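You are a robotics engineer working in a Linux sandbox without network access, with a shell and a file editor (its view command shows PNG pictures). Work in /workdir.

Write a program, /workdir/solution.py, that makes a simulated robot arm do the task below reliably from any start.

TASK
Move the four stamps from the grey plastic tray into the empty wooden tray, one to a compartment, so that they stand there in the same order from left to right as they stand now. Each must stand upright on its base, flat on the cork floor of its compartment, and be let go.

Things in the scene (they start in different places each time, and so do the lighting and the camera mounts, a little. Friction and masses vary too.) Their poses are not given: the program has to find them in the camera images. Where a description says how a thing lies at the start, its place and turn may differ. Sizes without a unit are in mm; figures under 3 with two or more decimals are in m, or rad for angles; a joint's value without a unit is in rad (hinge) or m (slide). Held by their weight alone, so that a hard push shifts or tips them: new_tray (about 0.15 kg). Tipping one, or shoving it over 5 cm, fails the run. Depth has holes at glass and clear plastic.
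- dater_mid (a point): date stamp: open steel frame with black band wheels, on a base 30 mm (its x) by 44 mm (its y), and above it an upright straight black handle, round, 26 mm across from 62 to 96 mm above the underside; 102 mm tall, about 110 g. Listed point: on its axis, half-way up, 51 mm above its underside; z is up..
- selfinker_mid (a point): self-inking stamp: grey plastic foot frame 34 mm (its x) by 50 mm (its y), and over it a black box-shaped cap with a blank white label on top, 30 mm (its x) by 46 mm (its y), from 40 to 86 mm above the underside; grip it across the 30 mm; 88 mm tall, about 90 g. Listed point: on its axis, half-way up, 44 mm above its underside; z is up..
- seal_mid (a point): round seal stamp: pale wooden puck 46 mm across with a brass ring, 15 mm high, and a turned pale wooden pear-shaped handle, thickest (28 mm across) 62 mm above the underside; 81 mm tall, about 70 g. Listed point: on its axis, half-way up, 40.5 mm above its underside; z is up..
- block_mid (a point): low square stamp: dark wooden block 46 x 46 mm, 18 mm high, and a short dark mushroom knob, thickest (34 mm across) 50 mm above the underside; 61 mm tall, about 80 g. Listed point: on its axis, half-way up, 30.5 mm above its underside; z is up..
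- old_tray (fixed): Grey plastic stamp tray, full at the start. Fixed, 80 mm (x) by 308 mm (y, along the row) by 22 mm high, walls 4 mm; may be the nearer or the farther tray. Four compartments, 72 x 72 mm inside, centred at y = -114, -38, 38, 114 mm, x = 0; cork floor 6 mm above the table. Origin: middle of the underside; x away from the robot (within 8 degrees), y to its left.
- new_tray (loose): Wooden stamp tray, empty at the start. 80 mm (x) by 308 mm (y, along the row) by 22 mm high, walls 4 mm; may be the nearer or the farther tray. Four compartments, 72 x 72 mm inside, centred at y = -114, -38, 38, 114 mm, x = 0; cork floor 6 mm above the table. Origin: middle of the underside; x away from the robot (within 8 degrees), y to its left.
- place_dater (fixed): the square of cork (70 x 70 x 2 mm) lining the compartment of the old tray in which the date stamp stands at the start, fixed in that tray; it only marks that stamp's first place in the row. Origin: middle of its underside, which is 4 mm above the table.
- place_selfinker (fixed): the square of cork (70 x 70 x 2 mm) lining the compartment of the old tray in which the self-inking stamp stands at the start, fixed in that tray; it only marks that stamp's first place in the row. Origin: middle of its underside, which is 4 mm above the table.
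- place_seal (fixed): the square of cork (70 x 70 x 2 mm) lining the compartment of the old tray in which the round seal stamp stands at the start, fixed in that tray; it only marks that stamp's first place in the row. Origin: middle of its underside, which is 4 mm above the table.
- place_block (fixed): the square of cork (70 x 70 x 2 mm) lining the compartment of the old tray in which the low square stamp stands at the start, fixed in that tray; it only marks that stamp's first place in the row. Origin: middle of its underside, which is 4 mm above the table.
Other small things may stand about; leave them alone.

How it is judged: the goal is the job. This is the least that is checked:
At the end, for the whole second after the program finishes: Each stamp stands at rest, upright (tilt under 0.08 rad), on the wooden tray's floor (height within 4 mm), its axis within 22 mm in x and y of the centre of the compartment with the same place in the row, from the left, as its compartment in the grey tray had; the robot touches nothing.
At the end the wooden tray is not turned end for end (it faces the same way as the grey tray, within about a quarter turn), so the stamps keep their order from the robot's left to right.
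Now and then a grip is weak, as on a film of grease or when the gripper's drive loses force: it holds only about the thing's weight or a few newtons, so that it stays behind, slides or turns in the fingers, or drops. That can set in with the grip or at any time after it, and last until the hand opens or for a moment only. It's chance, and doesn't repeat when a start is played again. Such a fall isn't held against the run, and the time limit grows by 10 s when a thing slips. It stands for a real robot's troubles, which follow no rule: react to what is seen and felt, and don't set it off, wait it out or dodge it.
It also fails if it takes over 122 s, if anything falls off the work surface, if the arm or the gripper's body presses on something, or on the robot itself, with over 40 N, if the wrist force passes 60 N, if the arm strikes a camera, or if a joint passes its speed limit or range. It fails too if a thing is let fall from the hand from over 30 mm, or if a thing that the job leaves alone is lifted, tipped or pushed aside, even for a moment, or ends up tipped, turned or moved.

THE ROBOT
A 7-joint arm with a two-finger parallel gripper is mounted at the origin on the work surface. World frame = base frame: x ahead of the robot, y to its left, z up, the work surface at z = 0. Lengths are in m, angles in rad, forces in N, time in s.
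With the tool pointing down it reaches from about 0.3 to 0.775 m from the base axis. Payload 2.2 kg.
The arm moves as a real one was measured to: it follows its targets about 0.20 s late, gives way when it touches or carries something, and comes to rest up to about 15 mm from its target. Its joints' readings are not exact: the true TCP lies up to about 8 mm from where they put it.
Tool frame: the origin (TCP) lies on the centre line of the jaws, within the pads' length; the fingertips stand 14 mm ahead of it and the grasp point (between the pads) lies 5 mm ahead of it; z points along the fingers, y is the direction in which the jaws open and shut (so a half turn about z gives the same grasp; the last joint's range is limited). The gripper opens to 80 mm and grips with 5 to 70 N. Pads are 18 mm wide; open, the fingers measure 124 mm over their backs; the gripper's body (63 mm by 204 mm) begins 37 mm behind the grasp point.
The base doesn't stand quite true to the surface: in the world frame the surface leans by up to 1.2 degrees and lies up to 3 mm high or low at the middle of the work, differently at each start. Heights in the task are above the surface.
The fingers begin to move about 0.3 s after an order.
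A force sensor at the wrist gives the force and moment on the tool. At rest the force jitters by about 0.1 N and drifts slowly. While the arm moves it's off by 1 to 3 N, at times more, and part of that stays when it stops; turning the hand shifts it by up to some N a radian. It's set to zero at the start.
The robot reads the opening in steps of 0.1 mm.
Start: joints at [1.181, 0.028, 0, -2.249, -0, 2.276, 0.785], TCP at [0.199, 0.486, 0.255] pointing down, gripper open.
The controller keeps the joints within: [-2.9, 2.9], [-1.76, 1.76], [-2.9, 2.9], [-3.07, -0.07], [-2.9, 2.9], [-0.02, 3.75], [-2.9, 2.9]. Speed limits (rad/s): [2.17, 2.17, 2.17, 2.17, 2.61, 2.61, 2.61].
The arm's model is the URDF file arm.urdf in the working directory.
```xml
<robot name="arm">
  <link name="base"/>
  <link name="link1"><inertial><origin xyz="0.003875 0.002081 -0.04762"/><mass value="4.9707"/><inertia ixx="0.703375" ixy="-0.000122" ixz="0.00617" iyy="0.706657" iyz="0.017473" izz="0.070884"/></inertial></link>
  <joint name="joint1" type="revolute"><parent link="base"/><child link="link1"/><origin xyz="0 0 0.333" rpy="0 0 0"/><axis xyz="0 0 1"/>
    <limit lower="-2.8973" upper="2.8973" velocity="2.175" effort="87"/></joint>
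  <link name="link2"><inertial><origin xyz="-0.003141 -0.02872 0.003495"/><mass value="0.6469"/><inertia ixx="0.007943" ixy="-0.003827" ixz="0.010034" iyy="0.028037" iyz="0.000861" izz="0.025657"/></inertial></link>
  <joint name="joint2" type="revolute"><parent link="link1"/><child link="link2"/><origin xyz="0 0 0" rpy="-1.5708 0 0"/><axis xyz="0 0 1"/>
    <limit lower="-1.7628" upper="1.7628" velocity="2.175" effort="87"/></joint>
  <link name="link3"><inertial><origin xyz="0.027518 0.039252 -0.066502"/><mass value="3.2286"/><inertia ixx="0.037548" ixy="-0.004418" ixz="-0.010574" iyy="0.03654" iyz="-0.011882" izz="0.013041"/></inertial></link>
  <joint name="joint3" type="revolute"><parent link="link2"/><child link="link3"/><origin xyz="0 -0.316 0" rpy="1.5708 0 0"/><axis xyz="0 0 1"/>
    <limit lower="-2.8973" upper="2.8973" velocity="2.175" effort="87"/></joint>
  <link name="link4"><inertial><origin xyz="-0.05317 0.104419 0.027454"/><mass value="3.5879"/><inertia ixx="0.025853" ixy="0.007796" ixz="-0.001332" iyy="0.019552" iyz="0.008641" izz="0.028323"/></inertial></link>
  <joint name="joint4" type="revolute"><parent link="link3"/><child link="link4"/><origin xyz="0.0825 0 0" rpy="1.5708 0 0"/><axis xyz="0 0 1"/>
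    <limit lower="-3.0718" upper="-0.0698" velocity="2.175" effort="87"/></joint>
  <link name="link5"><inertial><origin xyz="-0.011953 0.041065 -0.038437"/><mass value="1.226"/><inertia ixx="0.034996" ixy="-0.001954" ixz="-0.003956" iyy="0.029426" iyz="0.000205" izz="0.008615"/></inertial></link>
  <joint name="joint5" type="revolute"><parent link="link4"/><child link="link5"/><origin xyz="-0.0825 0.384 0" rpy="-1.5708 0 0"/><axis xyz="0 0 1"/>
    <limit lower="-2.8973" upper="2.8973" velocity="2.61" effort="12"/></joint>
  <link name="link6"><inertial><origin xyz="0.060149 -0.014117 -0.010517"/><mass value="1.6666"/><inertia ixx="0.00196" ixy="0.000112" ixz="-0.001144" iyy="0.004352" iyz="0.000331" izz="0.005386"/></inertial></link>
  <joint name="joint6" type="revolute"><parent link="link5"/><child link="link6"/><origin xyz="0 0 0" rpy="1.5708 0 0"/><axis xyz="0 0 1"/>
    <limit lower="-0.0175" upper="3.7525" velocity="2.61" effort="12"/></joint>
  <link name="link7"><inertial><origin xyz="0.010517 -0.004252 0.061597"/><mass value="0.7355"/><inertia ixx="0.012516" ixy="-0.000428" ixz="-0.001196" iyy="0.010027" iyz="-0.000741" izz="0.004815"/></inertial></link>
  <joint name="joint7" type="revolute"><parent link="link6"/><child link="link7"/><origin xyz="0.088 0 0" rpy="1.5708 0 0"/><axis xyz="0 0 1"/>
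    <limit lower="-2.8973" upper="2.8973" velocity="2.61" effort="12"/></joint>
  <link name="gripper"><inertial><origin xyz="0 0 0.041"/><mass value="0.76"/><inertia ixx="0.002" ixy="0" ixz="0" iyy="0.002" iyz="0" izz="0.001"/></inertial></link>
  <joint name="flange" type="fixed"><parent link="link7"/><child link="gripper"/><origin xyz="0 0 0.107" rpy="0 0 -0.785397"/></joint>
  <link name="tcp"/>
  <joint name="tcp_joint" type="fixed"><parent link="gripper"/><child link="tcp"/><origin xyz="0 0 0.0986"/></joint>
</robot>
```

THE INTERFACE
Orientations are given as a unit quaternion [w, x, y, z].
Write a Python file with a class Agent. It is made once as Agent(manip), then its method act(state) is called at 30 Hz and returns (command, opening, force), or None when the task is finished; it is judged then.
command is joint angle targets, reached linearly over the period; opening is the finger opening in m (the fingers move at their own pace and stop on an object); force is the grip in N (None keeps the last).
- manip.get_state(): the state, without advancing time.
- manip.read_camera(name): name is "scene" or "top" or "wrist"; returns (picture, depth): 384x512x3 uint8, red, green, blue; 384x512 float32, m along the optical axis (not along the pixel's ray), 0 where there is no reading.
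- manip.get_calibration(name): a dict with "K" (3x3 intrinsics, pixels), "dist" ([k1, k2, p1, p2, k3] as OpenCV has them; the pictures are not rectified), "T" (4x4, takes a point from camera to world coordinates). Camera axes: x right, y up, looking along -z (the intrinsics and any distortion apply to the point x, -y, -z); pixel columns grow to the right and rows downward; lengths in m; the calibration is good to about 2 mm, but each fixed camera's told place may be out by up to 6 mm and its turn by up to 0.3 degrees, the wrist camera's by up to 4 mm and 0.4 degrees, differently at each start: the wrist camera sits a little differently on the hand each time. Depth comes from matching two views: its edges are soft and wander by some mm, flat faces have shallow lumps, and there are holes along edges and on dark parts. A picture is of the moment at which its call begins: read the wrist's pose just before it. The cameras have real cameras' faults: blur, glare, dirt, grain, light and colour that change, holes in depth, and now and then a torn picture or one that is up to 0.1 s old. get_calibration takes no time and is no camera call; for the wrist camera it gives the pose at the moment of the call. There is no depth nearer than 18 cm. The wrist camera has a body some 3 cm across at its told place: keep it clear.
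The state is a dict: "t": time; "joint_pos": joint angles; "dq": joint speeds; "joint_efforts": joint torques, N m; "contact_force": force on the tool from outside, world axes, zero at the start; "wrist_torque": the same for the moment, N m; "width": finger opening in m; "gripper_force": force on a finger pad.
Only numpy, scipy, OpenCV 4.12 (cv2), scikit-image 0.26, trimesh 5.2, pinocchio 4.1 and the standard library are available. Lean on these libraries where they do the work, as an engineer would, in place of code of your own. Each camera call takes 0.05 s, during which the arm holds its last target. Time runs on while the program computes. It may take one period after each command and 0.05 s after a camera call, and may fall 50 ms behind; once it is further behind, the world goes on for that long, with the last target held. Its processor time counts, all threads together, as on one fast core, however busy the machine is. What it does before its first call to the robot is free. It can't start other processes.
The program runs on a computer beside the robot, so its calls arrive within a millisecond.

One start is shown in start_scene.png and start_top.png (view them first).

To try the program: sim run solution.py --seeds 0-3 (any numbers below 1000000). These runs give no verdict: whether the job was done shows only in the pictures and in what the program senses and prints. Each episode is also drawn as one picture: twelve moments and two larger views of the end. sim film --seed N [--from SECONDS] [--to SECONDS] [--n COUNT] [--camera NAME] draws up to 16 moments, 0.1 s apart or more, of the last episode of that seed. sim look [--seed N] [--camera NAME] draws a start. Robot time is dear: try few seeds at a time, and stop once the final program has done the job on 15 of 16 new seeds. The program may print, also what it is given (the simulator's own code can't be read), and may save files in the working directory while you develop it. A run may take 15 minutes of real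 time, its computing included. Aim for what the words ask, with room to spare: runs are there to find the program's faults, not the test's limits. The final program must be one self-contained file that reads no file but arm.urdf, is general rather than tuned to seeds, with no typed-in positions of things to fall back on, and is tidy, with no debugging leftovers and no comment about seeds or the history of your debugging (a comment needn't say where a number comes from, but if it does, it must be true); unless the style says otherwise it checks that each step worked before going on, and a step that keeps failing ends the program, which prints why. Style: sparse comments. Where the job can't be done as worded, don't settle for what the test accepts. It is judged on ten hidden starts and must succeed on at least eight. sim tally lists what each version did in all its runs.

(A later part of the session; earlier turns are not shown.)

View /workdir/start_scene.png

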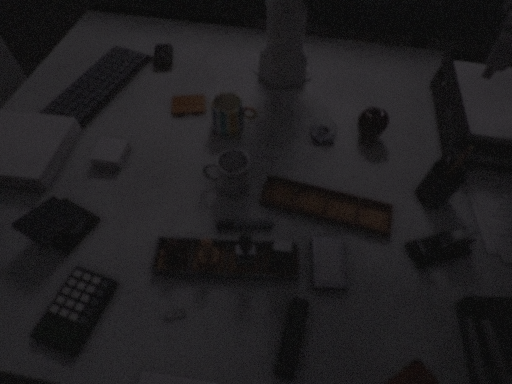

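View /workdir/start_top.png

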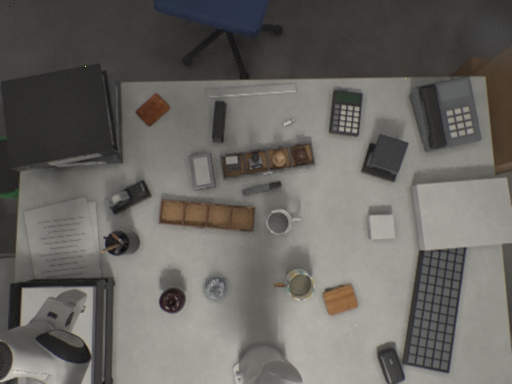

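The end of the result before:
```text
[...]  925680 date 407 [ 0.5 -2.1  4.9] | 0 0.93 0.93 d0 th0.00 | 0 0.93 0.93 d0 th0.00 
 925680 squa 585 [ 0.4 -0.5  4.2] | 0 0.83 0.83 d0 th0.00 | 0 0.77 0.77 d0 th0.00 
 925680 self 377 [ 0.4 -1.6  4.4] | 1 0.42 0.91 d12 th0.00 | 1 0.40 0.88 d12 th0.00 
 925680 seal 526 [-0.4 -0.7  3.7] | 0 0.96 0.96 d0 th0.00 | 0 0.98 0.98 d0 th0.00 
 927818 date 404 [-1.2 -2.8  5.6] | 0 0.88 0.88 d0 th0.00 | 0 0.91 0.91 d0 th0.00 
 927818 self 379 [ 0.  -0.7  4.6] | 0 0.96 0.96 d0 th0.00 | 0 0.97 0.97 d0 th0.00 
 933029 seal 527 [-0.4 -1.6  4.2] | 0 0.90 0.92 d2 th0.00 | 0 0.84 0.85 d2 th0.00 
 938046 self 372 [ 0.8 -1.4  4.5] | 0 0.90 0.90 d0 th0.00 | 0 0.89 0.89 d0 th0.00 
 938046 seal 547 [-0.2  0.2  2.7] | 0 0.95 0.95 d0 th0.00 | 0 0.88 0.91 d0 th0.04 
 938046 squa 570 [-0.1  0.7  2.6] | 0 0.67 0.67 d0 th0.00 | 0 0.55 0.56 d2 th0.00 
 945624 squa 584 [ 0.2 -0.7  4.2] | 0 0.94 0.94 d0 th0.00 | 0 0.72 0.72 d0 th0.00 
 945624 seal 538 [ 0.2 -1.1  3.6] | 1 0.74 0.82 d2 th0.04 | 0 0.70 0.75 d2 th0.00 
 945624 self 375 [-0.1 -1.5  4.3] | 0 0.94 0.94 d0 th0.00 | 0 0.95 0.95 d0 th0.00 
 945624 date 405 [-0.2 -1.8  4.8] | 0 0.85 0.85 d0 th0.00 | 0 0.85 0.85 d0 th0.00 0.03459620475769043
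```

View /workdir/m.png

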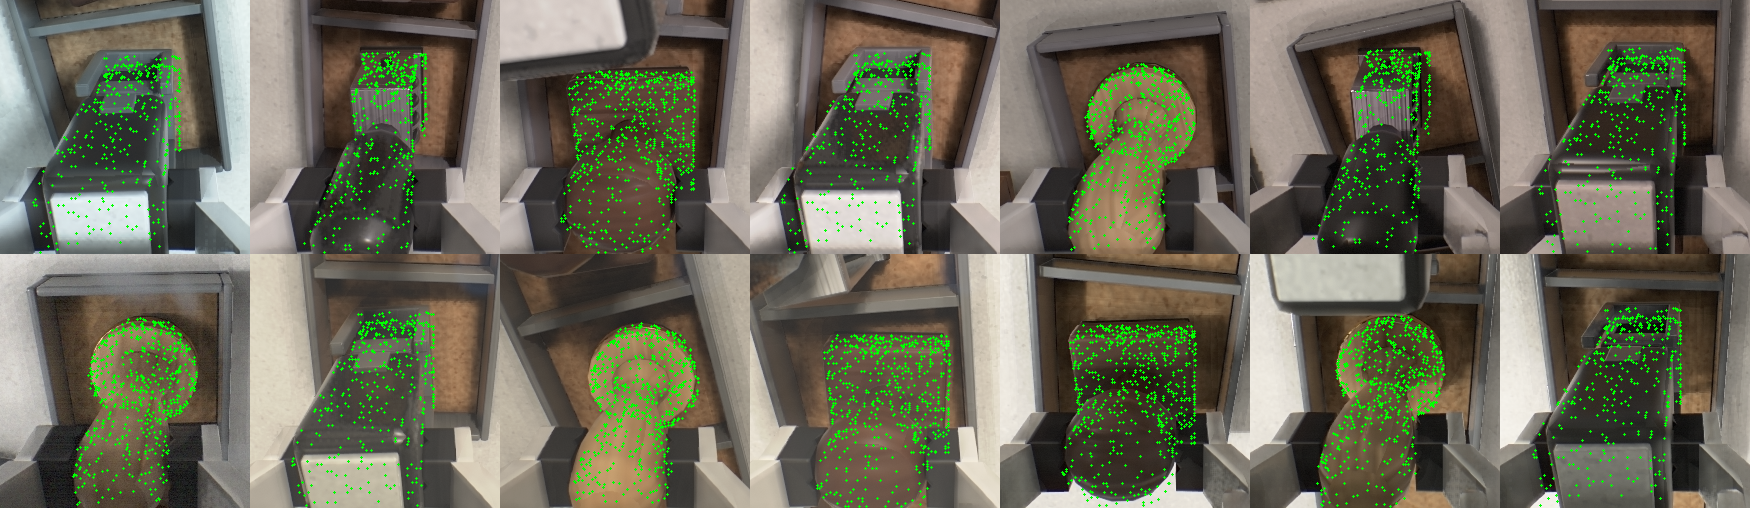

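```bash
cd /workdir; python - <<'E'
s=open('solution.py').read()
def rep(a,b):
    global s
    assert s.count(a)==1,a
    s=s.replace(a,b)
def between(a,b,new):
    global s
    i=s.index(a); j=s.index(b,i) if b else len(s); s=s[:i]+new+s[j:]
rep("TIME_LIMIT = 122.0\n","")
rep("from collections import deque","from collections import deque, namedtuple")
rep('''GRIP_FORCE = 30.0
''','''GRIP_FORCE, LEVER_GRIP_FORCE = 30.0, 60.0
STANDING_TILT = 0.15
''')
rep('''def box_distance''','''def line(A, B):
    return lambda u: blend(A, B, u)


def along(path, count):
    return [path(u) for u in np.linspace(0, 1, count)]


def box_distance''')
rep('''    def __init__(self, name, height, grip_height, grip_width, symmetry, boxes, profile=None):
        self.name, self.symmetry = name, symmetry
        self.height, self.grip_height, self.grip_width = height / 1e3, grip_height / 1e3, grip_width / 1e3
''','''    def __init__(self, name, height, grip_height, grip_widths, slide_room, symmetry, boxes, profile=None):
        self.name, self.symmetry = name, symmetry
        self.height, self.grip_height, self.slide_room = height / 1e3, grip_height / 1e3, slide_room / 1e3
        self.grip_widths = np.array(grip_widths) / 1e3
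''')
rep("102, 76, 26, np.pi","102, 76, (26, 26), 26, np.pi")
rep("88, 66, 30, np.pi, [","88, 66, (30, 46), 26, np.pi,\n              [")
rep("81, 61, 28, 0,","81, 61, (28, 28), 18, 0,")
rep("61, 49, 34, np.pi","61, 49, (34, 34), 18, np.pi")
rep("self.low, self.high = skin.min(0), skin.max(0)","self.boxes = [(part.min(0), part.max(0)) for part in (skin[skin[:, 2] < 0.02], skin[skin[:, 2] >= 0.02])]")
rep('''        self.tries = 0
''','''        self.name = shape.name
        self.tries = 0
''')
rep('''    along = np.hypot(x - 0.038, np.maximum(y - 0.152, 0))''','''    sides = np.hypot(x - 0.038, np.maximum(y - 0.152, 0))''')
rep("np.minimum(along, across)","np.minimum(sides, across)")
between("def fit_tray","# ---------------------------------------------------------------- depth",'''def fit_tray(tray, points, reach, turns=(0,)):
    """Fit the walls to the points at rim height; reach and turns say how far the guess may be out."""
    points = points[(points[:, 2] > RIM - 0.007) & (points[:, 2] < RIM + 0.004)]
    points = thin(points[over_tray(tray, points, reach + 0.005)], 500)
    if len(points) < 100:
        return None
    steps = np.arange(-reach, reach + 1e-6, 0.005)
    guesses = [tray @ upright(x, y, 0, turn) for x in steps for y in steps for turn in turns]
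    tray = min(guesses, key=lambda T: np.minimum(wall_distance(T, points[::3]), 0.008).sum())
    for scale in (0.004, 0.002):
        fit = least_squares(lambda v: np.r_[wall_distance(tray @ upright(v[0], v[1], 0, v[2]), points), v * 0.1],
                            np.zeros(3), loss="cauchy", f_scale=scale, x_scale=(1, 1, 10), max_nfev=15)
        tray = tray @ upright(*fit.x[:2], 0, fit.x[2])
    met = wall_distance(tray, points) < 0.004
    on_cross_walls = met & (np.abs(local(tray, points)[:, 0]) < 0.03)
    return tray if met.mean() > 0.55 and on_cross_walls.sum() > 25 else None


''')
rep('''    heights = np.zeros(MAP_SHAPE)
    np.maximum.at(heights, map_index(points[map_index(points)[1]])[0], points[map_index(points)[1], 2])
''','''    points = points[map_index(points)[1]]
    heights = np.zeros(MAP_SHAPE)
    np.maximum.at(heights, map_index(points)[0], points[:, 2])
''')
rep('''        values = camera.sample(camera.picture(), local(mount, points))
        seen &= np.isfinite(values)
''','''        for side in ((0.004, 0, 0), (-0.004, 0, 0), (0, 0.004, 0), (0, -0.004, 0)):
            seen &= np.any([shape.distance(held, points + side + step * rays) < 0
                            for step in (-0.02, -0.01, -0.005, 0, 0.005)], 0)
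        values = camera.sample(camera.picture(), local(mount, points))
        seen &= np.isfinite(values)
''')
between("    def match(self, picture","# ---------------------------------------------------------------- arm",'''    def match(self, picture, slips):
        """The best correlation with the first picture among the (slide, turn) pairs, and that pair."""
        to_camera = np.linalg.inv(self.mount) @ np.array([self.motion(*slip) for slip in slips])
        points = self.points @ to_camera[:, :3, :3].transpose(0, 2, 1) + to_camera[:, None, :3, 3]
        values = self.camera.sample(picture, points)
        inside = np.isfinite(values)
        count = np.maximum(inside.sum(1, keepdims=True), 1)
        a, b = (np.where(inside, v - np.where(inside, v, 0).sum(1, keepdims=True) / count, 0)
                for v in (values, self.values))
        scores = (a * b).sum(1) / np.sqrt((a * a).sum(1) * (b * b).sum(1) + 1e-9) * (inside.mean(1) > 0.6)
        return scores.max(), slips[scores.argmax()]

    def motion(self, slide, turn):
        return pose(UP * PAD, (0, turn, 0)) @ pose(-UP * PAD - slide * self.first[:3, 2])

    def measure(self):
        picture = self.camera.picture()
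        still, _ = self.match(picture, [(0, 0)])
        best, (slide, turn) = self.match(picture, self.SLIPS)
        shifted_clearly = best > max(still + 0.08, 0.65) and (abs(slide) > 0.003 or abs(turn) > 0.1)
        return (best, slide, turn) if shifted_clearly else (still, 0, 0)

    def update(self):
        """Look at the stamp again, twice if it seems to have shifted; returns whether it has."""
        seen = self.measure()
        if any(seen[1:]):
            seen = max(seen, self.measure())
        self.held = self.motion(*seen[1:]) @ self.first
        return any(seen[1:])


''')
rep('''with the first one."""

''','''with the first one."""
    SLIPS = list(itertools.product(np.arange(-0.004, 0.031, 0.002), np.arange(-0.6, 0.61, 0.04)))

''')
rep('''    def __init__(self, shape, held, camera, mount):
        self.camera, self.mount = camera, mount
''','''    def __init__(self, shape, held, width, camera, mount):
        self.width, self.camera, self.mount = width, camera, mount
''')
rep('''    DEAD_BAND = np.array([0.007, 0.016, 0.003, 0.014, 0.015, 0.021, 0.019])
''','''    DEAD_BAND = np.array([0.007, 0.007, 0.004, 0.007, 0.012, 0.012, 0.013])
    LEAD = np.diag([0.03, 0.10, 0.03, 0.09, 0.06, 0.025, 0.06])
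    LEAD[[1, 3, 5, 5], [3, 1, 1, 3]] = 0.025, 0.05, 0.03, -0.05
''')
rep("self.target + step + 0.8 * error + self.integral + 0.5 * self.DEAD_BAND * self.heading","self.target + self.LEAD @ step / DT + 0.8 * error + self.integral + self.DEAD_BAND * self.heading")
rep('''    def command(self, q):''','''    def trace(self, frames, q):
        """Joints along a run of tool poses, or None if the arm can't follow it."""
        joints = []
        for T in frames:
            q, error = self.inverse(T, q, 8)
            if error > 0.003:
                return None
            joints.append(q)
        return np.array(joints)

    def wrist_centres(self, q):
        """Centres of balls of WRIST_RADIUS that cover the wrist and the forearm."""
        tool = self.forward(q)
        elbow, wrist, last = (self.data.oMi[joint].translation for joint in (4, 5, 7))
        return np.array([apply(tool, -0.14 * UP), last, wrist, 0.75 * wrist + 0.25 * elbow, (wrist + elbow) / 2])

    def command(self, q):''')
rep("    LAG_TICKS = 5\n","    LAG_TICKS = 5\n    WRIST_RADIUS = 0.07\n")
between("def hand_boxes","def clearance",'''BODY_BOXES = [((-0.032, -0.102, -0.110), (0.032, 0.102, -0.032)), ((0.040, 0.002, -0.110), (0.093, 0.038, -0.060))]
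BODY_CORNERS = np.array([corner for box in BODY_BOXES for corner in itertools.product(*zip(*box))])


def hand_boxes(opening):
    """Fingers, body and camera as boxes in the tool frame."""
    fingers = [((-0.010, y - thickness / 2, z0), (0.010, y + thickness / 2, z1))
               for thickness, z0, z1 in ((0.016, -0.004, 0.014), (0.022, -0.032, -0.004))
               for y in ((opening + thickness) / 2, -(opening + thickness) / 2)]
    return fingers + BODY_BOXES


''')
between("def clearance","# ---------------------------------------------------------------- the job",'''def clearance(frames, boxes, obstacles):
    """The least distance, up to 30 mm, from the boxes at each of the frames to the obstacle points."""
    least = 0.03
    for T in frames:
        points = local(T, obstacles)
        points = points[((points > np.min(boxes, (0, 1)) - least) & (points < np.max(boxes, (0, 1)) + least)).all(1)]
        if len(points):
            least = min(least, *(box_distance(points, low, high).min() for low, high in boxes))
        if least <= 0:
            break
    return least


def hand_room(frames, opening, obstacles):
    """The hand's clearance from the obstacles and, but for the fingers, from the table."""
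    above_table = min(apply(T, BODY_CORNERS)[:, 2].min() for T in frames) - 0.004
    return min(above_table, clearance(frames, hand_boxes(opening), obstacles)) if above_table > 0 else above_table


Plan = namedtuple("Plan", "room take width opening force goal path")


''')
rep("        self.stamps = []\n","        self.stamps = []\n        self.grip = None\n        self.strays = np.zeros((0, 3))\n")
between("        while waiting :=","    # ---- motion",'''        for _ in range(3):
            while waiting := [s for s in self.stamps if not s.done]:
                yield from self.work_on(waiting)
            yield from self.inspect()
            if all(s.done for s in self.stamps):
                print(f"All four stamps stand in the wooden tray at {self.state['t']:.1f} s.")
                return
        raise Failure("the last look doesn't confirm the " + ", ".join(s.name for s in self.stamps if not s.done))

    def report(self, stamp, message):
        print(f"{self.state['t']:.1f} s, {stamp.name}: {message}")

''')
between("    def follow(self","    def settle",'''    def follow(self, path, speed, check=None):
        """Run smoothly along path(u), u from 0 to 1, at a mean speed of no more than speed."""
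        frames = along(path, 13)
        joints = self.arm.trace([self.table @ T for T in frames], self.arm.target)
        if joints is None:
            raise Failure("a move lies beyond the arm's reach")
        length = np.linalg.norm(np.diff([T[:3, 3] for T in frames], axis=0), axis=1).sum()
        turn = 12 * (np.abs(np.diff(joints, axis=0)) / JOINT_SPEEDS).max()
        ticks = int(max(0.3, length / speed, 3.3 * np.sqrt(length), turn) / DT)
        for u in np.arange(1, ticks + 1) / ticks:
            self.steer(path(u - np.sin(2 * np.pi * u) / (2 * np.pi)))
            yield
            if check and check():
                return

    def move(self, goal, speed=0.25, check=None):
        yield from self.follow(line(self.aim(), goal), speed, check)

    def halt(self):
        self.arm.hold(self.state["joint_pos"])

''')
rep("MAX_TRIES = 5\n","MAX_TRIES = 5\nJOINT_SPEEDS = np.array([0.6, 0.5, 0.6, 0.55, 0.7, 0.7, 0.75])\n")
rep("-1.6 * DT, 1.6 * DT","-1.7 * DT, 1.7 * DT")
rep('''        points = local(table, points)
        return points[points[:, 2] > 0.009]''','''        self.seen = local(table, points)
        self.seen_from = np.linalg.inv(table) @ self.arm.forward(view[0]) @ self.mount
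        return self.seen[self.seen[:, 2] > 0.009]''')
rep("self.calibrate_twist(over_old, over_new)","self.calibrate_twist(over_new, over_old, turned)")
between("    def calibrate_twist","    def update_trays",'''    def calibrate_twist(self, *views):
        """When the hand travels, the trays seem to move sideways by the error in the hand's read turn."""
        seen = [[fit_tray(tray, points, 0.02) for tray in (self.old_tray, self.new_tray)]
                for points in map(self.level, views)]
        twists = []
        for view, trays in zip(views[1:], seen[1:]):
            way = (self.arm.forward(view[0]) - self.arm.forward(views[0][0]))[:2, 3]
            shifts = [(B - A)[:2, 3] for A, B in zip(seen[0], trays) if A is not None and B is not None]
            twists += [(way[1] * shift[0] - way[0] * shift[1]) / (way @ way) for shift in shifts]
        if twists:
            self.arm.twist = upright(0, 0, 0, np.clip(np.median(twists), -0.06, 0.06))

''')
between("    def update_trays",None,'''    def update_trays(self, points, tool):
        """Refit the tray under the hand; the arm's small errors make views from afar less true."""
        old, new = (abs(local(T, tool[:3, 3])[0]) for T in (self.old_tray, self.new_tray))
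        if old < new and (tray := fit_tray(self.old_tray, points, 0.01)) is not None:
            self.old_tray = tray
        if new < 0.07:
            tray = fit_tray(self.new_tray, points, 0.015)
            if tray is None:
                tray = fit_tray(self.new_tray, points, 0.035, np.arange(-0.3, 0.31, 0.06))
            if tray is not None:
                change = tray @ np.linalg.inv(self.new_tray)
                for stamp in self.stamps:
                    if stamp.done:
                        stamp.pose = change @ stamp.pose
                self.new_tray, self.table_at_new = tray, self.table

    def off_walls(self, points):
        for tray in (self.old_tray, self.new_tray):
            points = points[(points[:, 2] > RIM + 0.004) | (wall_distance(tray, points) > 0.007)]
        return points

    def refit(self, stamp, points):
        """The stamp's pose if it stands in a tray about where it is thought to, else None."""
        shape = stamp.shape
        guess = upright(*stamp.pose[:2, 3], FLOOR, yaw_of(stamp.pose))
        points = points[np.linalg.norm(points[:, :2] - guess[:2, 3], axis=1) < 0.04]
        points = self.off_walls(points[points[:, 2] > FLOOR + 0.008])
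        if np.sum(points[:, 2] > FLOOR + shape.height - 0.012) < 60:
            return None
        points = thin(points, 400)
        T, _ = shape.fit(guess, points, (0, 1, 5), 0.006)
        T, share = shape.fit(T, points, (0, 1, 5))
        free, _ = shape.fit(T, points, range(6))
        rise = (apply(free, UP * shape.height) - apply(T, UP * shape.height))[2]
        return T if share > 0.65 and tilt_of(free) < STANDING_TILT and abs(rise) < 0.003 else None

    def unexplained(self, stamp, points):
        """Clusters of points that belong to neither the trays, the clutter nor the other stamps."""
        points = points[(points[:, 2] > 0.011) & (points[:, 2] < 0.14) & map_index(points)[1]]
        known = ndimage.maximum_filter(self.clutter, 5)[map_index(points)[0]]
        points = self.off_walls(points[(known == 0) | ((known < 0.05) & (points[:, 2] > known + 0.006))])
        for other in self.stamps:
            if other is not stamp:
                points = points[other.shape.distance(other.pose, points) > 0.009]
        labels, count = ndimage.label(ndimage.binary_dilation(top_heights(points) > 0))
        labels = labels[map_index(points)[0]]
        clusters = sorted((points[labels == k + 1] for k in range(count)), key=len, reverse=True)
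        return [c for c in clusters[:3] if len(c) > 200 and c[:, 2].max() > 0.024]

    def plausibility(self, shape, T, share):
        """A fit's share of points met, less what of the model lies in the table or where the camera saw through."""
        camera = self.cameras["wrist"]
        skin = apply(T, shape.skin[:500])
        ahead = local(self.seen_from, skin)
        through = camera.sample(camera.depth, ahead) > 0.012 - ahead[:, 2]
        return share - 1.5 * through.mean() - 3 * np.mean(skin[:, 2] < -0.003)

    def search(self, stamp, points):
        """The pose of a stamp that may stand, lean or lie anywhere in view, or None."""
        shape = stamp.shape
        clusters = self.unexplained(stamp, points)
        fits = []
        for k, cluster in enumerate(clusters):
            middle = cluster.mean(0)
            length = np.linalg.eigh(np.cov(cluster[:, :2].T))[1][:, 1]
            headings = np.arctan2(length[1], length[0]) + np.arange(4) * np.pi / 2
            leans = [(headings[0], 0)] + [(h, tilt) for h in headings for tilt in (0.7, 1.6)]
            rolls = {0: [0], np.pi: [0, np.pi / 2], np.pi / 2: [0, np.pi / 4]}[shape.symmetry]
            for (heading, tilt), roll in itertools.product(leans, rolls):
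                T = upright(0, 0, 0, heading) @ pose(turn=(0, tilt, 0)) @ upright(0, 0, 0, roll)
                skin = apply(T, shape.skin)
                T = shifted(T, np.r_[middle[:2] - skin[:, :2].mean(0), cluster[:, 2].max() - skin[:, 2].max()])
                T, share = shape.fit(T, thin(cluster, 120), range(6), 0.006)
                fits.append((self.plausibility(shape, T, share), k, T))
        best = (0.5, None, None)
        for _, k, T in sorted(fits, key=lambda f: -f[0])[:4]:
            T, share = shape.fit(T, thin(clusters[k], 400), range(6))
            best = max(best, (self.plausibility(shape, T, share), k, T), key=lambda f: f[0])
        _, found, T = best
        if T is None:
            return None
        self.strays = np.vstack([self.strays] + [thin(c, 300) for k, c in enumerate(clusters) if k != found])
        if tilt_of(T) < STANDING_TILT:
            T, _ = shape.fit(upright(*T[:3, 3], yaw_of(T)), thin(clusters[found], 400), (0, 1, 2, 5))
        return T

    def look_over(self, place, height=LOOK_HEIGHT):
        view = upright(*place[:2], height, yaw_of(self.old_tray) + np.pi / 2) @ DOWN
        if np.abs(view - self.aim())[:3, :3].max() > 0.05 or np.linalg.norm((view - self.aim())[:3, 3]) > 0.01:
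            yield from self.move(view)
        yield from self.settle(0.006)
        _, points = yield from self.scan()
        self.update_trays(points, self.tool())
        return points

    def locate(self, stamp):
        """Bring a stamp's pose up to date from straight above it, searching around if it is not there."""
        expected = stamp.pose[:3, 3]
        place, height = expected, LOOK_HEIGHT
        around = iter(((0, 0), (0, 0.1), (0, -0.08), (-0.08, 0.04)))
        for _ in range(2 * MAX_TRIES):
            points = yield from self.look_over(place, height)
            self.strays = np.zeros((0, 3))
            T = self.refit(stamp, points)
            if T is None:
                T = self.search(stamp, points)
            if T is not None:
                stamp.pose = T
                middle = apply(T, UP * stamp.shape.height / 2)
                if height == LOOK_HEIGHT and np.linalg.norm((middle - self.tool()[:3, 3])[:2]) < 0.05:
                    return
                place, height = middle, LOOK_HEIGHT
            elif offset := next(around, None):
                place, height = expected[:2] + offset, 0.3
            else:
                break
        raise Failure(f"the {stamp.name} can't be found")

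    def is_home(self, stamp):
        off = local(cell_pose(self.new_tray, stamp.cell), stamp.pose[:3, 3])
        return tilt_of(stamp.pose) < 0.05 and np.abs(off[:2]).max() < 0.017 and abs(off[2]) < 0.003

    def inspect(self):
        """Check the whole wooden tray in one view."""
        yield from self.move(self.new_tray @ pose((0, 0, 0.275)) @ DOWN)
        yield from self.settle(0.006)
        doubted = self.stamps
        for _ in range(3):
            _, points = yield from self.scan()
            self.update_trays(points, self.tool())
            for stamp in doubted:
                if (T := self.refit(stamp, points)) is not None:
                    stamp.pose = T
                stamp.done = T is not None and self.is_home(stamp)
            if not (doubted := [s for s in doubted if not s.done]):
                return

    # ---- planning

    def obstacles(self, moved):
        """Points on everything near but one stamp."""
        ground = map_points(self.clutter)
        for tray in (self.old_tray, self.new_tray):
            near = np.flatnonzero(over_tray(tray, ground, 0.005))
            ground[near, 2] = RIM * (wall_distance(tray, ground[near]) < 0.0025)
        points = np.vstack([ground[ground[:, 2] > 0], self.strays]
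                           + [apply(s.pose, s.shape.skin[:500]) for s in self.stamps if s is not moved])
        middle = (moved.pose[:2, 3] + cell_pose(self.new_tray, moved.cell)[:2, 3]) / 2
        return points[np.linalg.norm(points[:, :2] - middle, axis=1) < 0.42]

    def home(self, stamp):
        """The middle of the stamp's compartment, levelled as it was seen from above the wooden tray."""
        return np.linalg.inv(self.table) @ self.table_at_new @ cell_pose(self.new_tray, stamp.cell)

    def plan(self, stamp):
        obstacles = self.obstacles(stamp)
        if tilt_of(stamp.pose) < STANDING_TILT:
            return self.plan_standing(stamp, obstacles)
        return self.plan_fallen(stamp, obstacles)

    def plan_standing(self, stamp, obstacles):
        """Take it from above, turning the hand as far as is needed to clear its neighbours."""
        shape = stamp.shape
        home = self.home(stamp)
        if clearance([home], shape.boxes, obstacles) < 0.002:
            return None
        square = wrap(yaw_of(home) - yaw_of(stamp.pose), shape.symmetry or 1e-9)
        if not shape.symmetry:
            stamp.pose = upright(*stamp.pose[:3, 3], yaw_of(home))
        turns = np.radians([0, 15, -15, 30, -30, 50, -50, 70, -70, -90] if shape.round_grip else [0])
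        width = shape.grip_widths[0]
        options = []
        for opening, turn in itertools.product((width + 0.028, width + 0.016), turns):
            hand = upright(0, 0, shape.grip_height + PAD, np.pi / 2 + turn) @ DOWN
            take = upright(*stamp.pose[:3, 3], yaw_of(home) - square) @ hand
            options.append((hand_room([take, home @ hand], opening, obstacles), take, opening, home @ hand))
            if options[-1][0] > 0.012:
                break
        room, take, opening, put = max(options, key=lambda option: option[0])
        if room <= 0.002:
            return None
        held = np.linalg.inv(take) @ stamp.pose
        path = self.plan_carry(stamp, take, put, held, obstacles)
        return path and Plan(room, take, width, opening, GRIP_FORCE, put @ held, path)

    def plan_carry(self, stamp, take, put, held, obstacles):
        """The lowest clear way across, with room below for the stamp to slide in the fingers."""
        shape = stamp.shape
        side = np.sign(local(self.new_tray, take[:3, 3])[0]) * self.new_tray[:3, 0]
        for extra, bow in itertools.product((0, 0.015, 0.04, 0.07, 0.11), (0, 0.1, 0.2)):
            height = RIM + shape.slide_room + extra
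            straight = line(raised(take, height - stamp.pose[2, 3]), raised(put, height - FLOOR))

            def path(u):
                return shifted(straight(u), 3 * bow * u * (1 - u) * (2 * u - 1) * side)

            frames = along(path, 14)[1:-1]
            if (clearance([T @ held for T in frames], shape.boxes, obstacles) > 0.011
                    and hand_room(frames, shape.grip_widths[0], obstacles) > 0.011):
                return path
        return None

    def fallen_grasps(self, stamp, obstacles):
        """Clear grasps of a leaning or lying stamp's handle, those most in line with its axis first."""
        shape = stamp.shape
        level_roll = np.arctan2(stamp.pose[2, 1], stamp.pose[2, 0])
        rolls = level_roll + np.radians([0, 180, 20, -20, 160, 200]) if shape.round_grip else np.arange(4) * np.pi / 2
        for lean in np.radians([0, 20, 35, 50, 60, 70, 80]):
            options = []
            for (k, roll), sign in itertools.product(enumerate(rolls), (1, -1) if lean else (1,)):
                take = stamp.pose @ upright(0, 0, shape.grip_height, roll) @ pose(turn=(0, sign * lean, 0)) @ DOWN
                if take[2, 2] > -0.6 or abs(take[2, 1]) > 0.6:
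                    continue
                width = shape.grip_widths[(k + 1) % 2]
                for back, opening in itertools.product((0, 0.003, 0.006), (width + 0.024, width + 0.014)):
                    T = take @ pose(-UP * (PAD + back))
                    tips = apply(T, list(itertools.product((-0.009, 0.009), (-opening / 2, opening / 2), (0.014,))))
                    room = hand_room([T @ pose(-UP * d) for d in (0, 0.02, 0.04, 0.06)], opening, obstacles)
                    if tips[:, 2].min() > 0.003 and room > 0.002:
                        options.append((min(room, 0.01) - 0.3 * back, T, width, opening))
            for room, *grasp in sorted(options, key=lambda option: -option[0])[:3]:
                if room > 0.005 or lean > 1:
                    yield room, *grasp

    def standing_places(self, stamp, obstacles):
        """Where a stamp could be stood up: its own compartment, the grey tray's, then bare table near by."""
        cells = [self.home(stamp)] + [cell_pose(self.old_tray, cell) for cell in range(4)]
        cells = [T for T in cells if clearance([T], stamp.shape.boxes, obstacles) > 0.004]
        bare = self.seen[::4][stamp.shape.distance(stamp.pose, self.seen[::4]) > 0.008]
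        spots = []
        for offset in sorted(itertools.product(np.arange(-0.15, 0.16, 0.03), repeat=2), key=np.linalg.norm):
            spot = stamp.pose[:2, 3] + offset
            around = bare[np.abs(bare[:, :2] - spot).max(1) < 0.036]
            if (len(around) > 600 and np.percentile(np.abs(around[:, 2]), 99) < 0.003
                    and np.linalg.norm(obstacles[:, :2] - spot, axis=1).min() > 0.04):
                spots.append(upright(*spot, 0, 0))
        square = np.pi / 2 if stamp.shape.symmetry else np.pi / 6
        return [(T, square) for T in cells] + [(T, np.pi / 6) for T in spots[:12]]

    def plan_fallen(self, stamp, obstacles):
        """Take it at a slant and turn the hand until it is upright."""
        places = self.standing_places(stamp, obstacles)
        for room, take, width, opening in itertools.islice(self.fallen_grasps(stamp, obstacles), 10):
            at_take = self.trace_clear([self.aim(), self.above(take), take @ pose(-UP * 0.06), take], self.arm.target,
                                       opening, obstacles)
            if at_take is None:
                continue
            held = np.linalg.inv(take) @ stamp.pose
            for place, step in places:
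                goals = [place @ upright(0, 0, 0, yaw) for yaw in np.arange(0, 2 * np.pi - 0.01, step)]
                for goal in sorted(goals, key=lambda T: -np.trace(T[:3, :3].T @ stamp.pose[:3, :3])):
                    put = goal @ np.linalg.inv(held)
                    if hand_room([put, put @ pose(-UP * 0.05)], opening, obstacles) < 0.01:
                        continue
                    if path := self.plan_turn(stamp, take, put, held, at_take, opening, obstacles):
                        return Plan(room, take, width, opening, LEVER_GRIP_FORCE, goal, path)
        return None

    def plan_turn(self, stamp, take, put, held, q, opening, obstacles):
        for lift in (0.05, 0.09, 0.14):
            path = line(raised(take, lift + 0.015), raised(put, lift))
            frames = along(path, 10)
            if (min(apply(T @ held, stamp.shape.skin[:200])[:, 2].min() for T in frames) < RIM + 0.012
                    or clearance([T @ held for T in frames], stamp.shape.boxes, obstacles) < 0.012
                    or hand_room(frames, opening, obstacles) < 0.012):
                continue
            view = upright(*put[:2, 3], LOOK_HEIGHT, yaw_of(self.old_tray) + np.pi / 2) @ DOWN
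            stops = [take, path(0), path(1), put, put @ pose(-UP * 0.05), self.above(put), view]
            return path if self.trace_clear(stops, q, opening, obstacles) is not None else None
        return None

    def above(self, T):
        """Where the hand comes from, and goes back to, on its way to a slanted pose."""
        back = T @ pose(-UP * 0.05)
        return raised(back, max(0.19 - back[2, 3], 0))

    def trace_clear(self, stops, q, opening, obstacles):
        """The joints at the end of straight moves between the stops, or None if the arm won't pass."""
        frames = [T for A, B in zip(stops, stops[1:]) for T in along(line(A, B), 7)[1:]]
        joints = self.arm.trace([self.table @ T for T in frames], q)
        if joints is None or joints[:, 5].min() < 0.9 or np.abs(np.diff(joints, axis=0)).max() > 0.7:
            return None
        for q in joints[1::2]:
            centres = local(self.table, self.arm.wrist_centres(q))
            if min(centres[:, 2].min(), cdist(centres, obstacles).min()) < Arm.WRIST_RADIUS + 0.01:
                return None
        return joints[-1] if hand_room(frames[1::2], opening, obstacles) > 0.002 else None

    # ---- handling

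    def work_on(self, waiting):
        """Move the first stamp that has room, starting at the end to which the wooden tray is offset."""
        if local(self.old_tray, self.new_tray[:3, 3])[1] < 0:
            waiting = waiting[::-1]

        def cramped(stamp):
            if tilt_of(stamp.pose) > STANDING_TILT:
                return 0
            plan = self.plan(stamp)
            return 3 if plan is None else 2 if plan.room < 0.009 else 1

        first = next((s for s in waiting if cramped(s) < 2), None)
        for stamp in [first] * (first is not None) + [s for s in waiting if s is not first]:
            yield from self.locate(stamp)
            while not self.is_home(stamp) and (plan := self.plan(stamp)):
                stamp.tries += 1
                if stamp.tries > MAX_TRIES:
                    raise Failure(f"the {stamp.name} could not be placed in {MAX_TRIES} tries")
                yield from self.transfer(stamp, plan)
            stamp.done = self.is_home(stamp)
            if stamp.done:
                return
            self.report(stamp, "no clear way to move it yet")
        raise Failure("the hand has no room to move the " + ", ".join(s.name for s in waiting))

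    def transfer(self, stamp, plan):
        """One try at moving a stamp; it ends with the hand open above the stamp and its pose known."""
        tray_touched = False
        try:
            yield from self.grasp(stamp, plan)
            yield from self.lift(stamp, plan)
            tray_touched = True
            yield from self.carry(stamp, plan)
            tray_touched = False
        except Retry as retry:
            self.report(stamp, retry)
            if self.grip:
                stamp.pose = self.tool() @ self.grip.held
            yield from self.move(self.aim())
        self.grip = None
        yield from self.set_opening(plan.opening)
        if self.aim()[2, 2] > -0.98:
            start = self.aim()
            yield from self.move(start @ pose(-UP * 0.05), 0.08)
            yield from self.move(self.above(start))
        else:
            yield from self.move(shifted(self.aim(), (self.aim()[2, 3] - LOOK_HEIGHT) * self.aim()[:3, 2]))
        if tray_touched:
            yield from self.look_over(self.home(stamp)[:3, 3])
        yield from self.locate(stamp)

    def bump_check(self, limit):
        """A check that stops the arm when the wrist force has changed by more than limit for two periods."""
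        rest = np.mean(self.forces, axis=0)

        def check():
            if self.grip and self.state["width"] < self.grip.width - 0.004:
                raise Retry("it slipped from the fingers")
            self.bumped = min(np.linalg.norm(self.forces[k] - rest) for k in (-1, -2)) > limit
            if self.bumped:
                self.halt()
            return self.bumped

        return check

    def grip_is_weak(self):
        return self.state["gripper_force"] < 0.5 * self.force

    def grasp(self, stamp, plan):
        shape, take = stamp.shape, plan.take
        self.opening, self.force = plan.opening, plan.force
        if tilt_of(stamp.pose) > STANDING_TILT:
            self.report(stamp, "it has fallen over")
            yield from self.move(self.above(take))
            yield from self.move(take @ pose(-UP * 0.05))
        else:
            yield from self.move(take @ pose(UP * (shape.grip_height - shape.height - 0.022)))
        yield from self.settle(0.003, 0.5)
        yield from self.move(take, 0.06, self.bump_check(7))
        if self.bumped:
            if local(take, self.tool()[:3, 3])[2] < -0.007:
                raise Retry("the hand met something on its way down")
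            yield from self.move(self.aim() @ pose(-UP * 0.002))
        yield from self.settle(0.002, 0.7)
        yield from self.set_opening(0.0)
        width = self.state["width"]
        if abs(width - plan.width) > 0.005:
            raise Retry(f"the fingers closed to {width * 1e3:.0f} mm")
        held = np.linalg.inv(self.tool()) @ stamp.pose
        held[1, 3] -= apply(held, UP * shape.grip_height)[1]
        self.grip = Grip(shape, held, width, self.cameras["wrist"], self.mount)

    def lift(self, stamp, plan):
        """Lift, and put a standing stamp straight back if the grip proves poor."""
        yield from self.move(plan.path(0), 0.1, self.bump_check(15))
        yield from self.wait(0.25)
        self.bump_check(15)()
        if tilt_of(stamp.pose) < STANDING_TILT and (self.grip.update() or self.grip_is_weak()):
            yield from self.set_down(stamp.pose)
            raise Retry("the grip was weak, so it was put back")

    def carry(self, stamp, plan):
        goal = plan.goal
        yield from self.follow(plan.path, 0.11, self.bump_check(14 if plan.force == LEVER_GRIP_FORCE else 8))
        knocked = self.bumped
        if knocked:
            self.report(stamp, "it brushed something on the way")
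            yield from self.move(raised(self.aim(), 0.03), 0.1, self.bump_check(20))
            yield from self.move(raised(plan.path(1), 0.03), 0.08, self.bump_check(20))
        bound_home = np.linalg.norm((goal - self.home(stamp))[:2, 3]) < 0.01
        for last_try in (False, True):
            if knocked and bound_home:
                before = self.home(stamp)
                yield from self.move(raised(self.aim(), max(0.18 - self.aim()[2, 3], 0)), 0.1, self.bump_check(20))
                yield from self.settle(0.006)
                _, points = yield from self.scan()
                self.update_trays(points, self.tool())
                goal = self.home(stamp) @ np.linalg.inv(before) @ goal
                yield from self.move(raised(goal, 0.045) @ np.linalg.inv(self.grip.held), 0.1, self.bump_check(20))
            yield from self.settle(0.003, 0.5)
            if self.grip.update():
                self.report(stamp, "it shifted in the fingers")
            height = yield from self.set_down(goal)
            knocked = height > 0.011
            if not (knocked and bound_home) or last_try:
                break
            self.report(stamp, f"it met something {height * 1e3:.0f} mm above the floor")
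        stamp.pose = goal

    def set_down(self, goal):
        """Bring the stamp upright over the goal and lower it until it is felt to stand; returns its height then."""
        put = goal @ np.linalg.inv(self.grip.held)
        height = max(self.aim()[2, 3] - put[2, 3], 0)
        if np.abs(raised(put, height) - self.aim())[:3, :3].max() > 0.04 or \\
                np.linalg.norm((put - self.aim())[:2, 3]) > 0.004:
            yield from self.move(raised(put, height), 0.05, self.bump_check(8))
            yield from self.wait(0.3)
        rest = np.mean(self.forces, axis=0)
        held_check = self.bump_check(20)
        speed = 0.0
        while height > -0.008 and not held_check():
            speed = min(speed + 0.15 * DT, np.clip(3 * height, 0.014, 0.04))
            height -= speed * DT
            self.steer(raised(put, height))
            yield
            if min(self.forces[-1][2], self.forces[-2][2]) - rest[2] > 3.5:
                break
        self.halt()
        return self.tool()[2, 3] - put[2, 3]
''')
rep("from scipy.optimize import least_squares\n","from scipy.optimize import least_squares\nfrom scipy.spatial.distance import cdist\n")
open('solution.py','w').write(s)
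s=open('dev/wrap.py').read()
between("    def look_at",None,'''    def locate(s,x):
        p=x.pose.copy(); n=s.new_tray.copy(); yield from super().locate(x)
        s.snaps.append((s.state['t'],s.table,s.old_tray,s.new_tray,[(y.shape.name,y.cell,y.pose) for y in s.stamps]))
        s.P('look',x.shape.name[:4],'moved',((x.pose-p)[:3,3]*1e3).round(1),'tilt %.2f'%tilt_of(x.pose),'home',(local(cell_pose(s.new_tray,x.cell),x.pose[:3,3])*1e3).round(1),'tray moved',((s.new_tray-n)[:2,3]*1e3).round(1))
    def search(s,x,p):
        r=super().search(x,p); s.P('search',None if r is None else (r[:3,3].round(3),r[:3,2].round(2))); return r
    def transfer(s,x,p):
        s.P('plan room %.3f lift %.3f yaw %.0f z'%(p.room,p.path(0)[2,3]-p.take[2,3],np.degrees(yaw_of(p.take))),*((p.take[:3,2].round(2),p.path(1)[:3,2].round(2),p.goal[:3,3].round(3)) if p.force>40 else ()))
        yield from super().transfer(x,p)
    def set_down(s,g):
        r=yield from super().set_down(g); s.P('down %.1f'%(r*1e3),'w0 %.1f w %.1f'%(s.grip.width*1e3,s.state['width']*1e3)); return r
''')
open('dev/wrap.py','w').write(s)
E
rm data/run_*; time bash dev/go.sh 5-6
```

```text
seed 5: ran (64.43 s, 0.17 s of it while the program computed)
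  peaks (forces smoothed over 0.04 s; joint_speed as a share of its limit): {'wrist_N': 4.54, 'joint_speed': 0.58}
  printed:
    [7.0] trays [ 0.664 -0.034] [0.488 0.04 ] coarse err [-6.  8.] [-10.   6.] cam [-2. -2.  0.] twist 0.032 ['date', 'self', 'squa', 'seal']
    [8.5] look date moved [-0.8  2.5  0. ] tilt 0.00 home [172.3 -41.3  -0. ] tray moved [0. 0.]
    [8.5] plan room 0.030 lift 0.042 yaw 75 z
    [17.0] down 0.7 w0 25.0 w 25.0
    [19.9] look date moved [ 0.2  1.  -2.1] tilt 0.00 home [ 2.1 -2.1 -0. ] tray moved [-1.6  3.4]
    [22.0] look self moved [-1.   0.1  0. ] tilt 0.00 home [186.3 -55.5  -0. ] tray moved [0. 0.]
    [22.0] plan room 0.030 lift 0.042 yaw 85 z
    [30.4] down 1.2 w0 29.9 w 29.9
    [33.2] look self moved [ 4.1  0.1 -3.3] tilt 0.00 home [ 3.6  2.  -0. ] tray moved [ 0.2 -1.4]
    [35.2] look squa moved [-0.3  0.8  0. ] tilt 0.00 home [184.5 -45.9  -0. ] tray moved [0. 0.]
    [35.2] plan room 0.024 lift 0.034 yaw 93 z
    [43.5] down -0.8 w0 32.3 w 32.3
    [46.4] look squa moved [-1.3  1.  -3.1] tilt 0.00 home [-2.1  1.3 -0. ] tray moved [ 0.5 -0.6]
    [48.4] look seal moved [-0.2  0.5  0. ] tilt 0.00 home [190.  -50.4  -0. ] tray moved [0. 0.]
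    [48.4] plan room 0.030 lift 0.034 yaw 82 z
    [57.3] down -0.9 w0 26.4 w 26.4
    [60.2] look seal moved [ 0.6 -0.6 -3. ] tilt 0.00 home [ 0.   0.6 -0. ] tray moved [-0.3 -1.2]
    All four stamps stand in the wooden tray at 63.1 s.
    dump 927818
seed 6: ran (64.78 s, 0.52 s of it while the program computed)
  peaks (forces smoothed over 0.04 s; joint_speed as a share of its limit): {'wrist_N': 5.58, 'joint_speed': 0.58}
  printed:
    [9.8] trays [ 0.558 -0.036] [ 0.712 -0.001] coarse err [-4. 10.] [-6. 15.] cam [ 1.  -1.1  0. ] twist 0.038 ['seal', 'squa', 'self', 'date']
    [11.5] look seal moved [-0.8  3.4  0. ] tilt 0.00 home [-154.8  -43.1   -0. ] tray moved [0. 0.]
    [11.5] plan room 0.030 lift 0.034 yaw 86 z
    [20.1] down 1.2 w0 26.4 w 26.4
    [22.5] look seal moved [ 3.3 -0.2  1.9] tilt 0.00 home [ 4.  -3.6 -0. ] tray moved [-1.   3.8]
    [24.7] look squa moved [-0.2  1.3  0. ] tilt 0.00 home [-146.5  -50.6   -0. ] tray moved [0. 0.]
    [24.7] plan room 0.021 lift 0.034 yaw 97 z
    [32.9] down -1.3 w0 32.3 w 32.3
    [35.3] look squa moved [ 0.2  0.4 -0.8] tilt 0.00 home [-1.3  1.5 -0. ] tray moved [ 1.5 -1.2]
    [37.3] look self moved [0.1 0.5 0. ] tilt 0.00 home [-150.2  -50.8   -0. ] tray moved [0. 0.]
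    [37.3] plan room 0.025 lift 0.042 yaw 97 z
    [45.6] down -1.4 w0 29.9 w 29.9
    [48.0] look self moved [ 2.4 -0.3 -1.2] tilt 0.00 home [ 2.2  0.1 -0. ] tray moved [ 0.2 -0.2]
    [49.8] look date moved [ 0.6 -0.3  0. ] tilt 0.00 home [-154.5  -45.2   -0. ] tray moved [0. 0.]
    [49.8] plan room 0.030 lift 0.042 yaw 85 z
    [58.2] down -1.4 w0 25.0 w 25.0
    [60.6] look date moved [ 0.4 -0.7 -1.3] tilt 0.00 home [-0.7 -0.1 -0. ] tray moved [-0.2 -0.6]
    All four stamps stand in the wooden tray at 63.3 s.
    dump 933029
seed 5 drawn, picture: /workdir/pics/film_19_5.png
seed 6 drawn, picture: /workdir/pics/film_19_6.png
2 run

real	1m56.904s
user	0m0.059s
sys	0m0.027s
```

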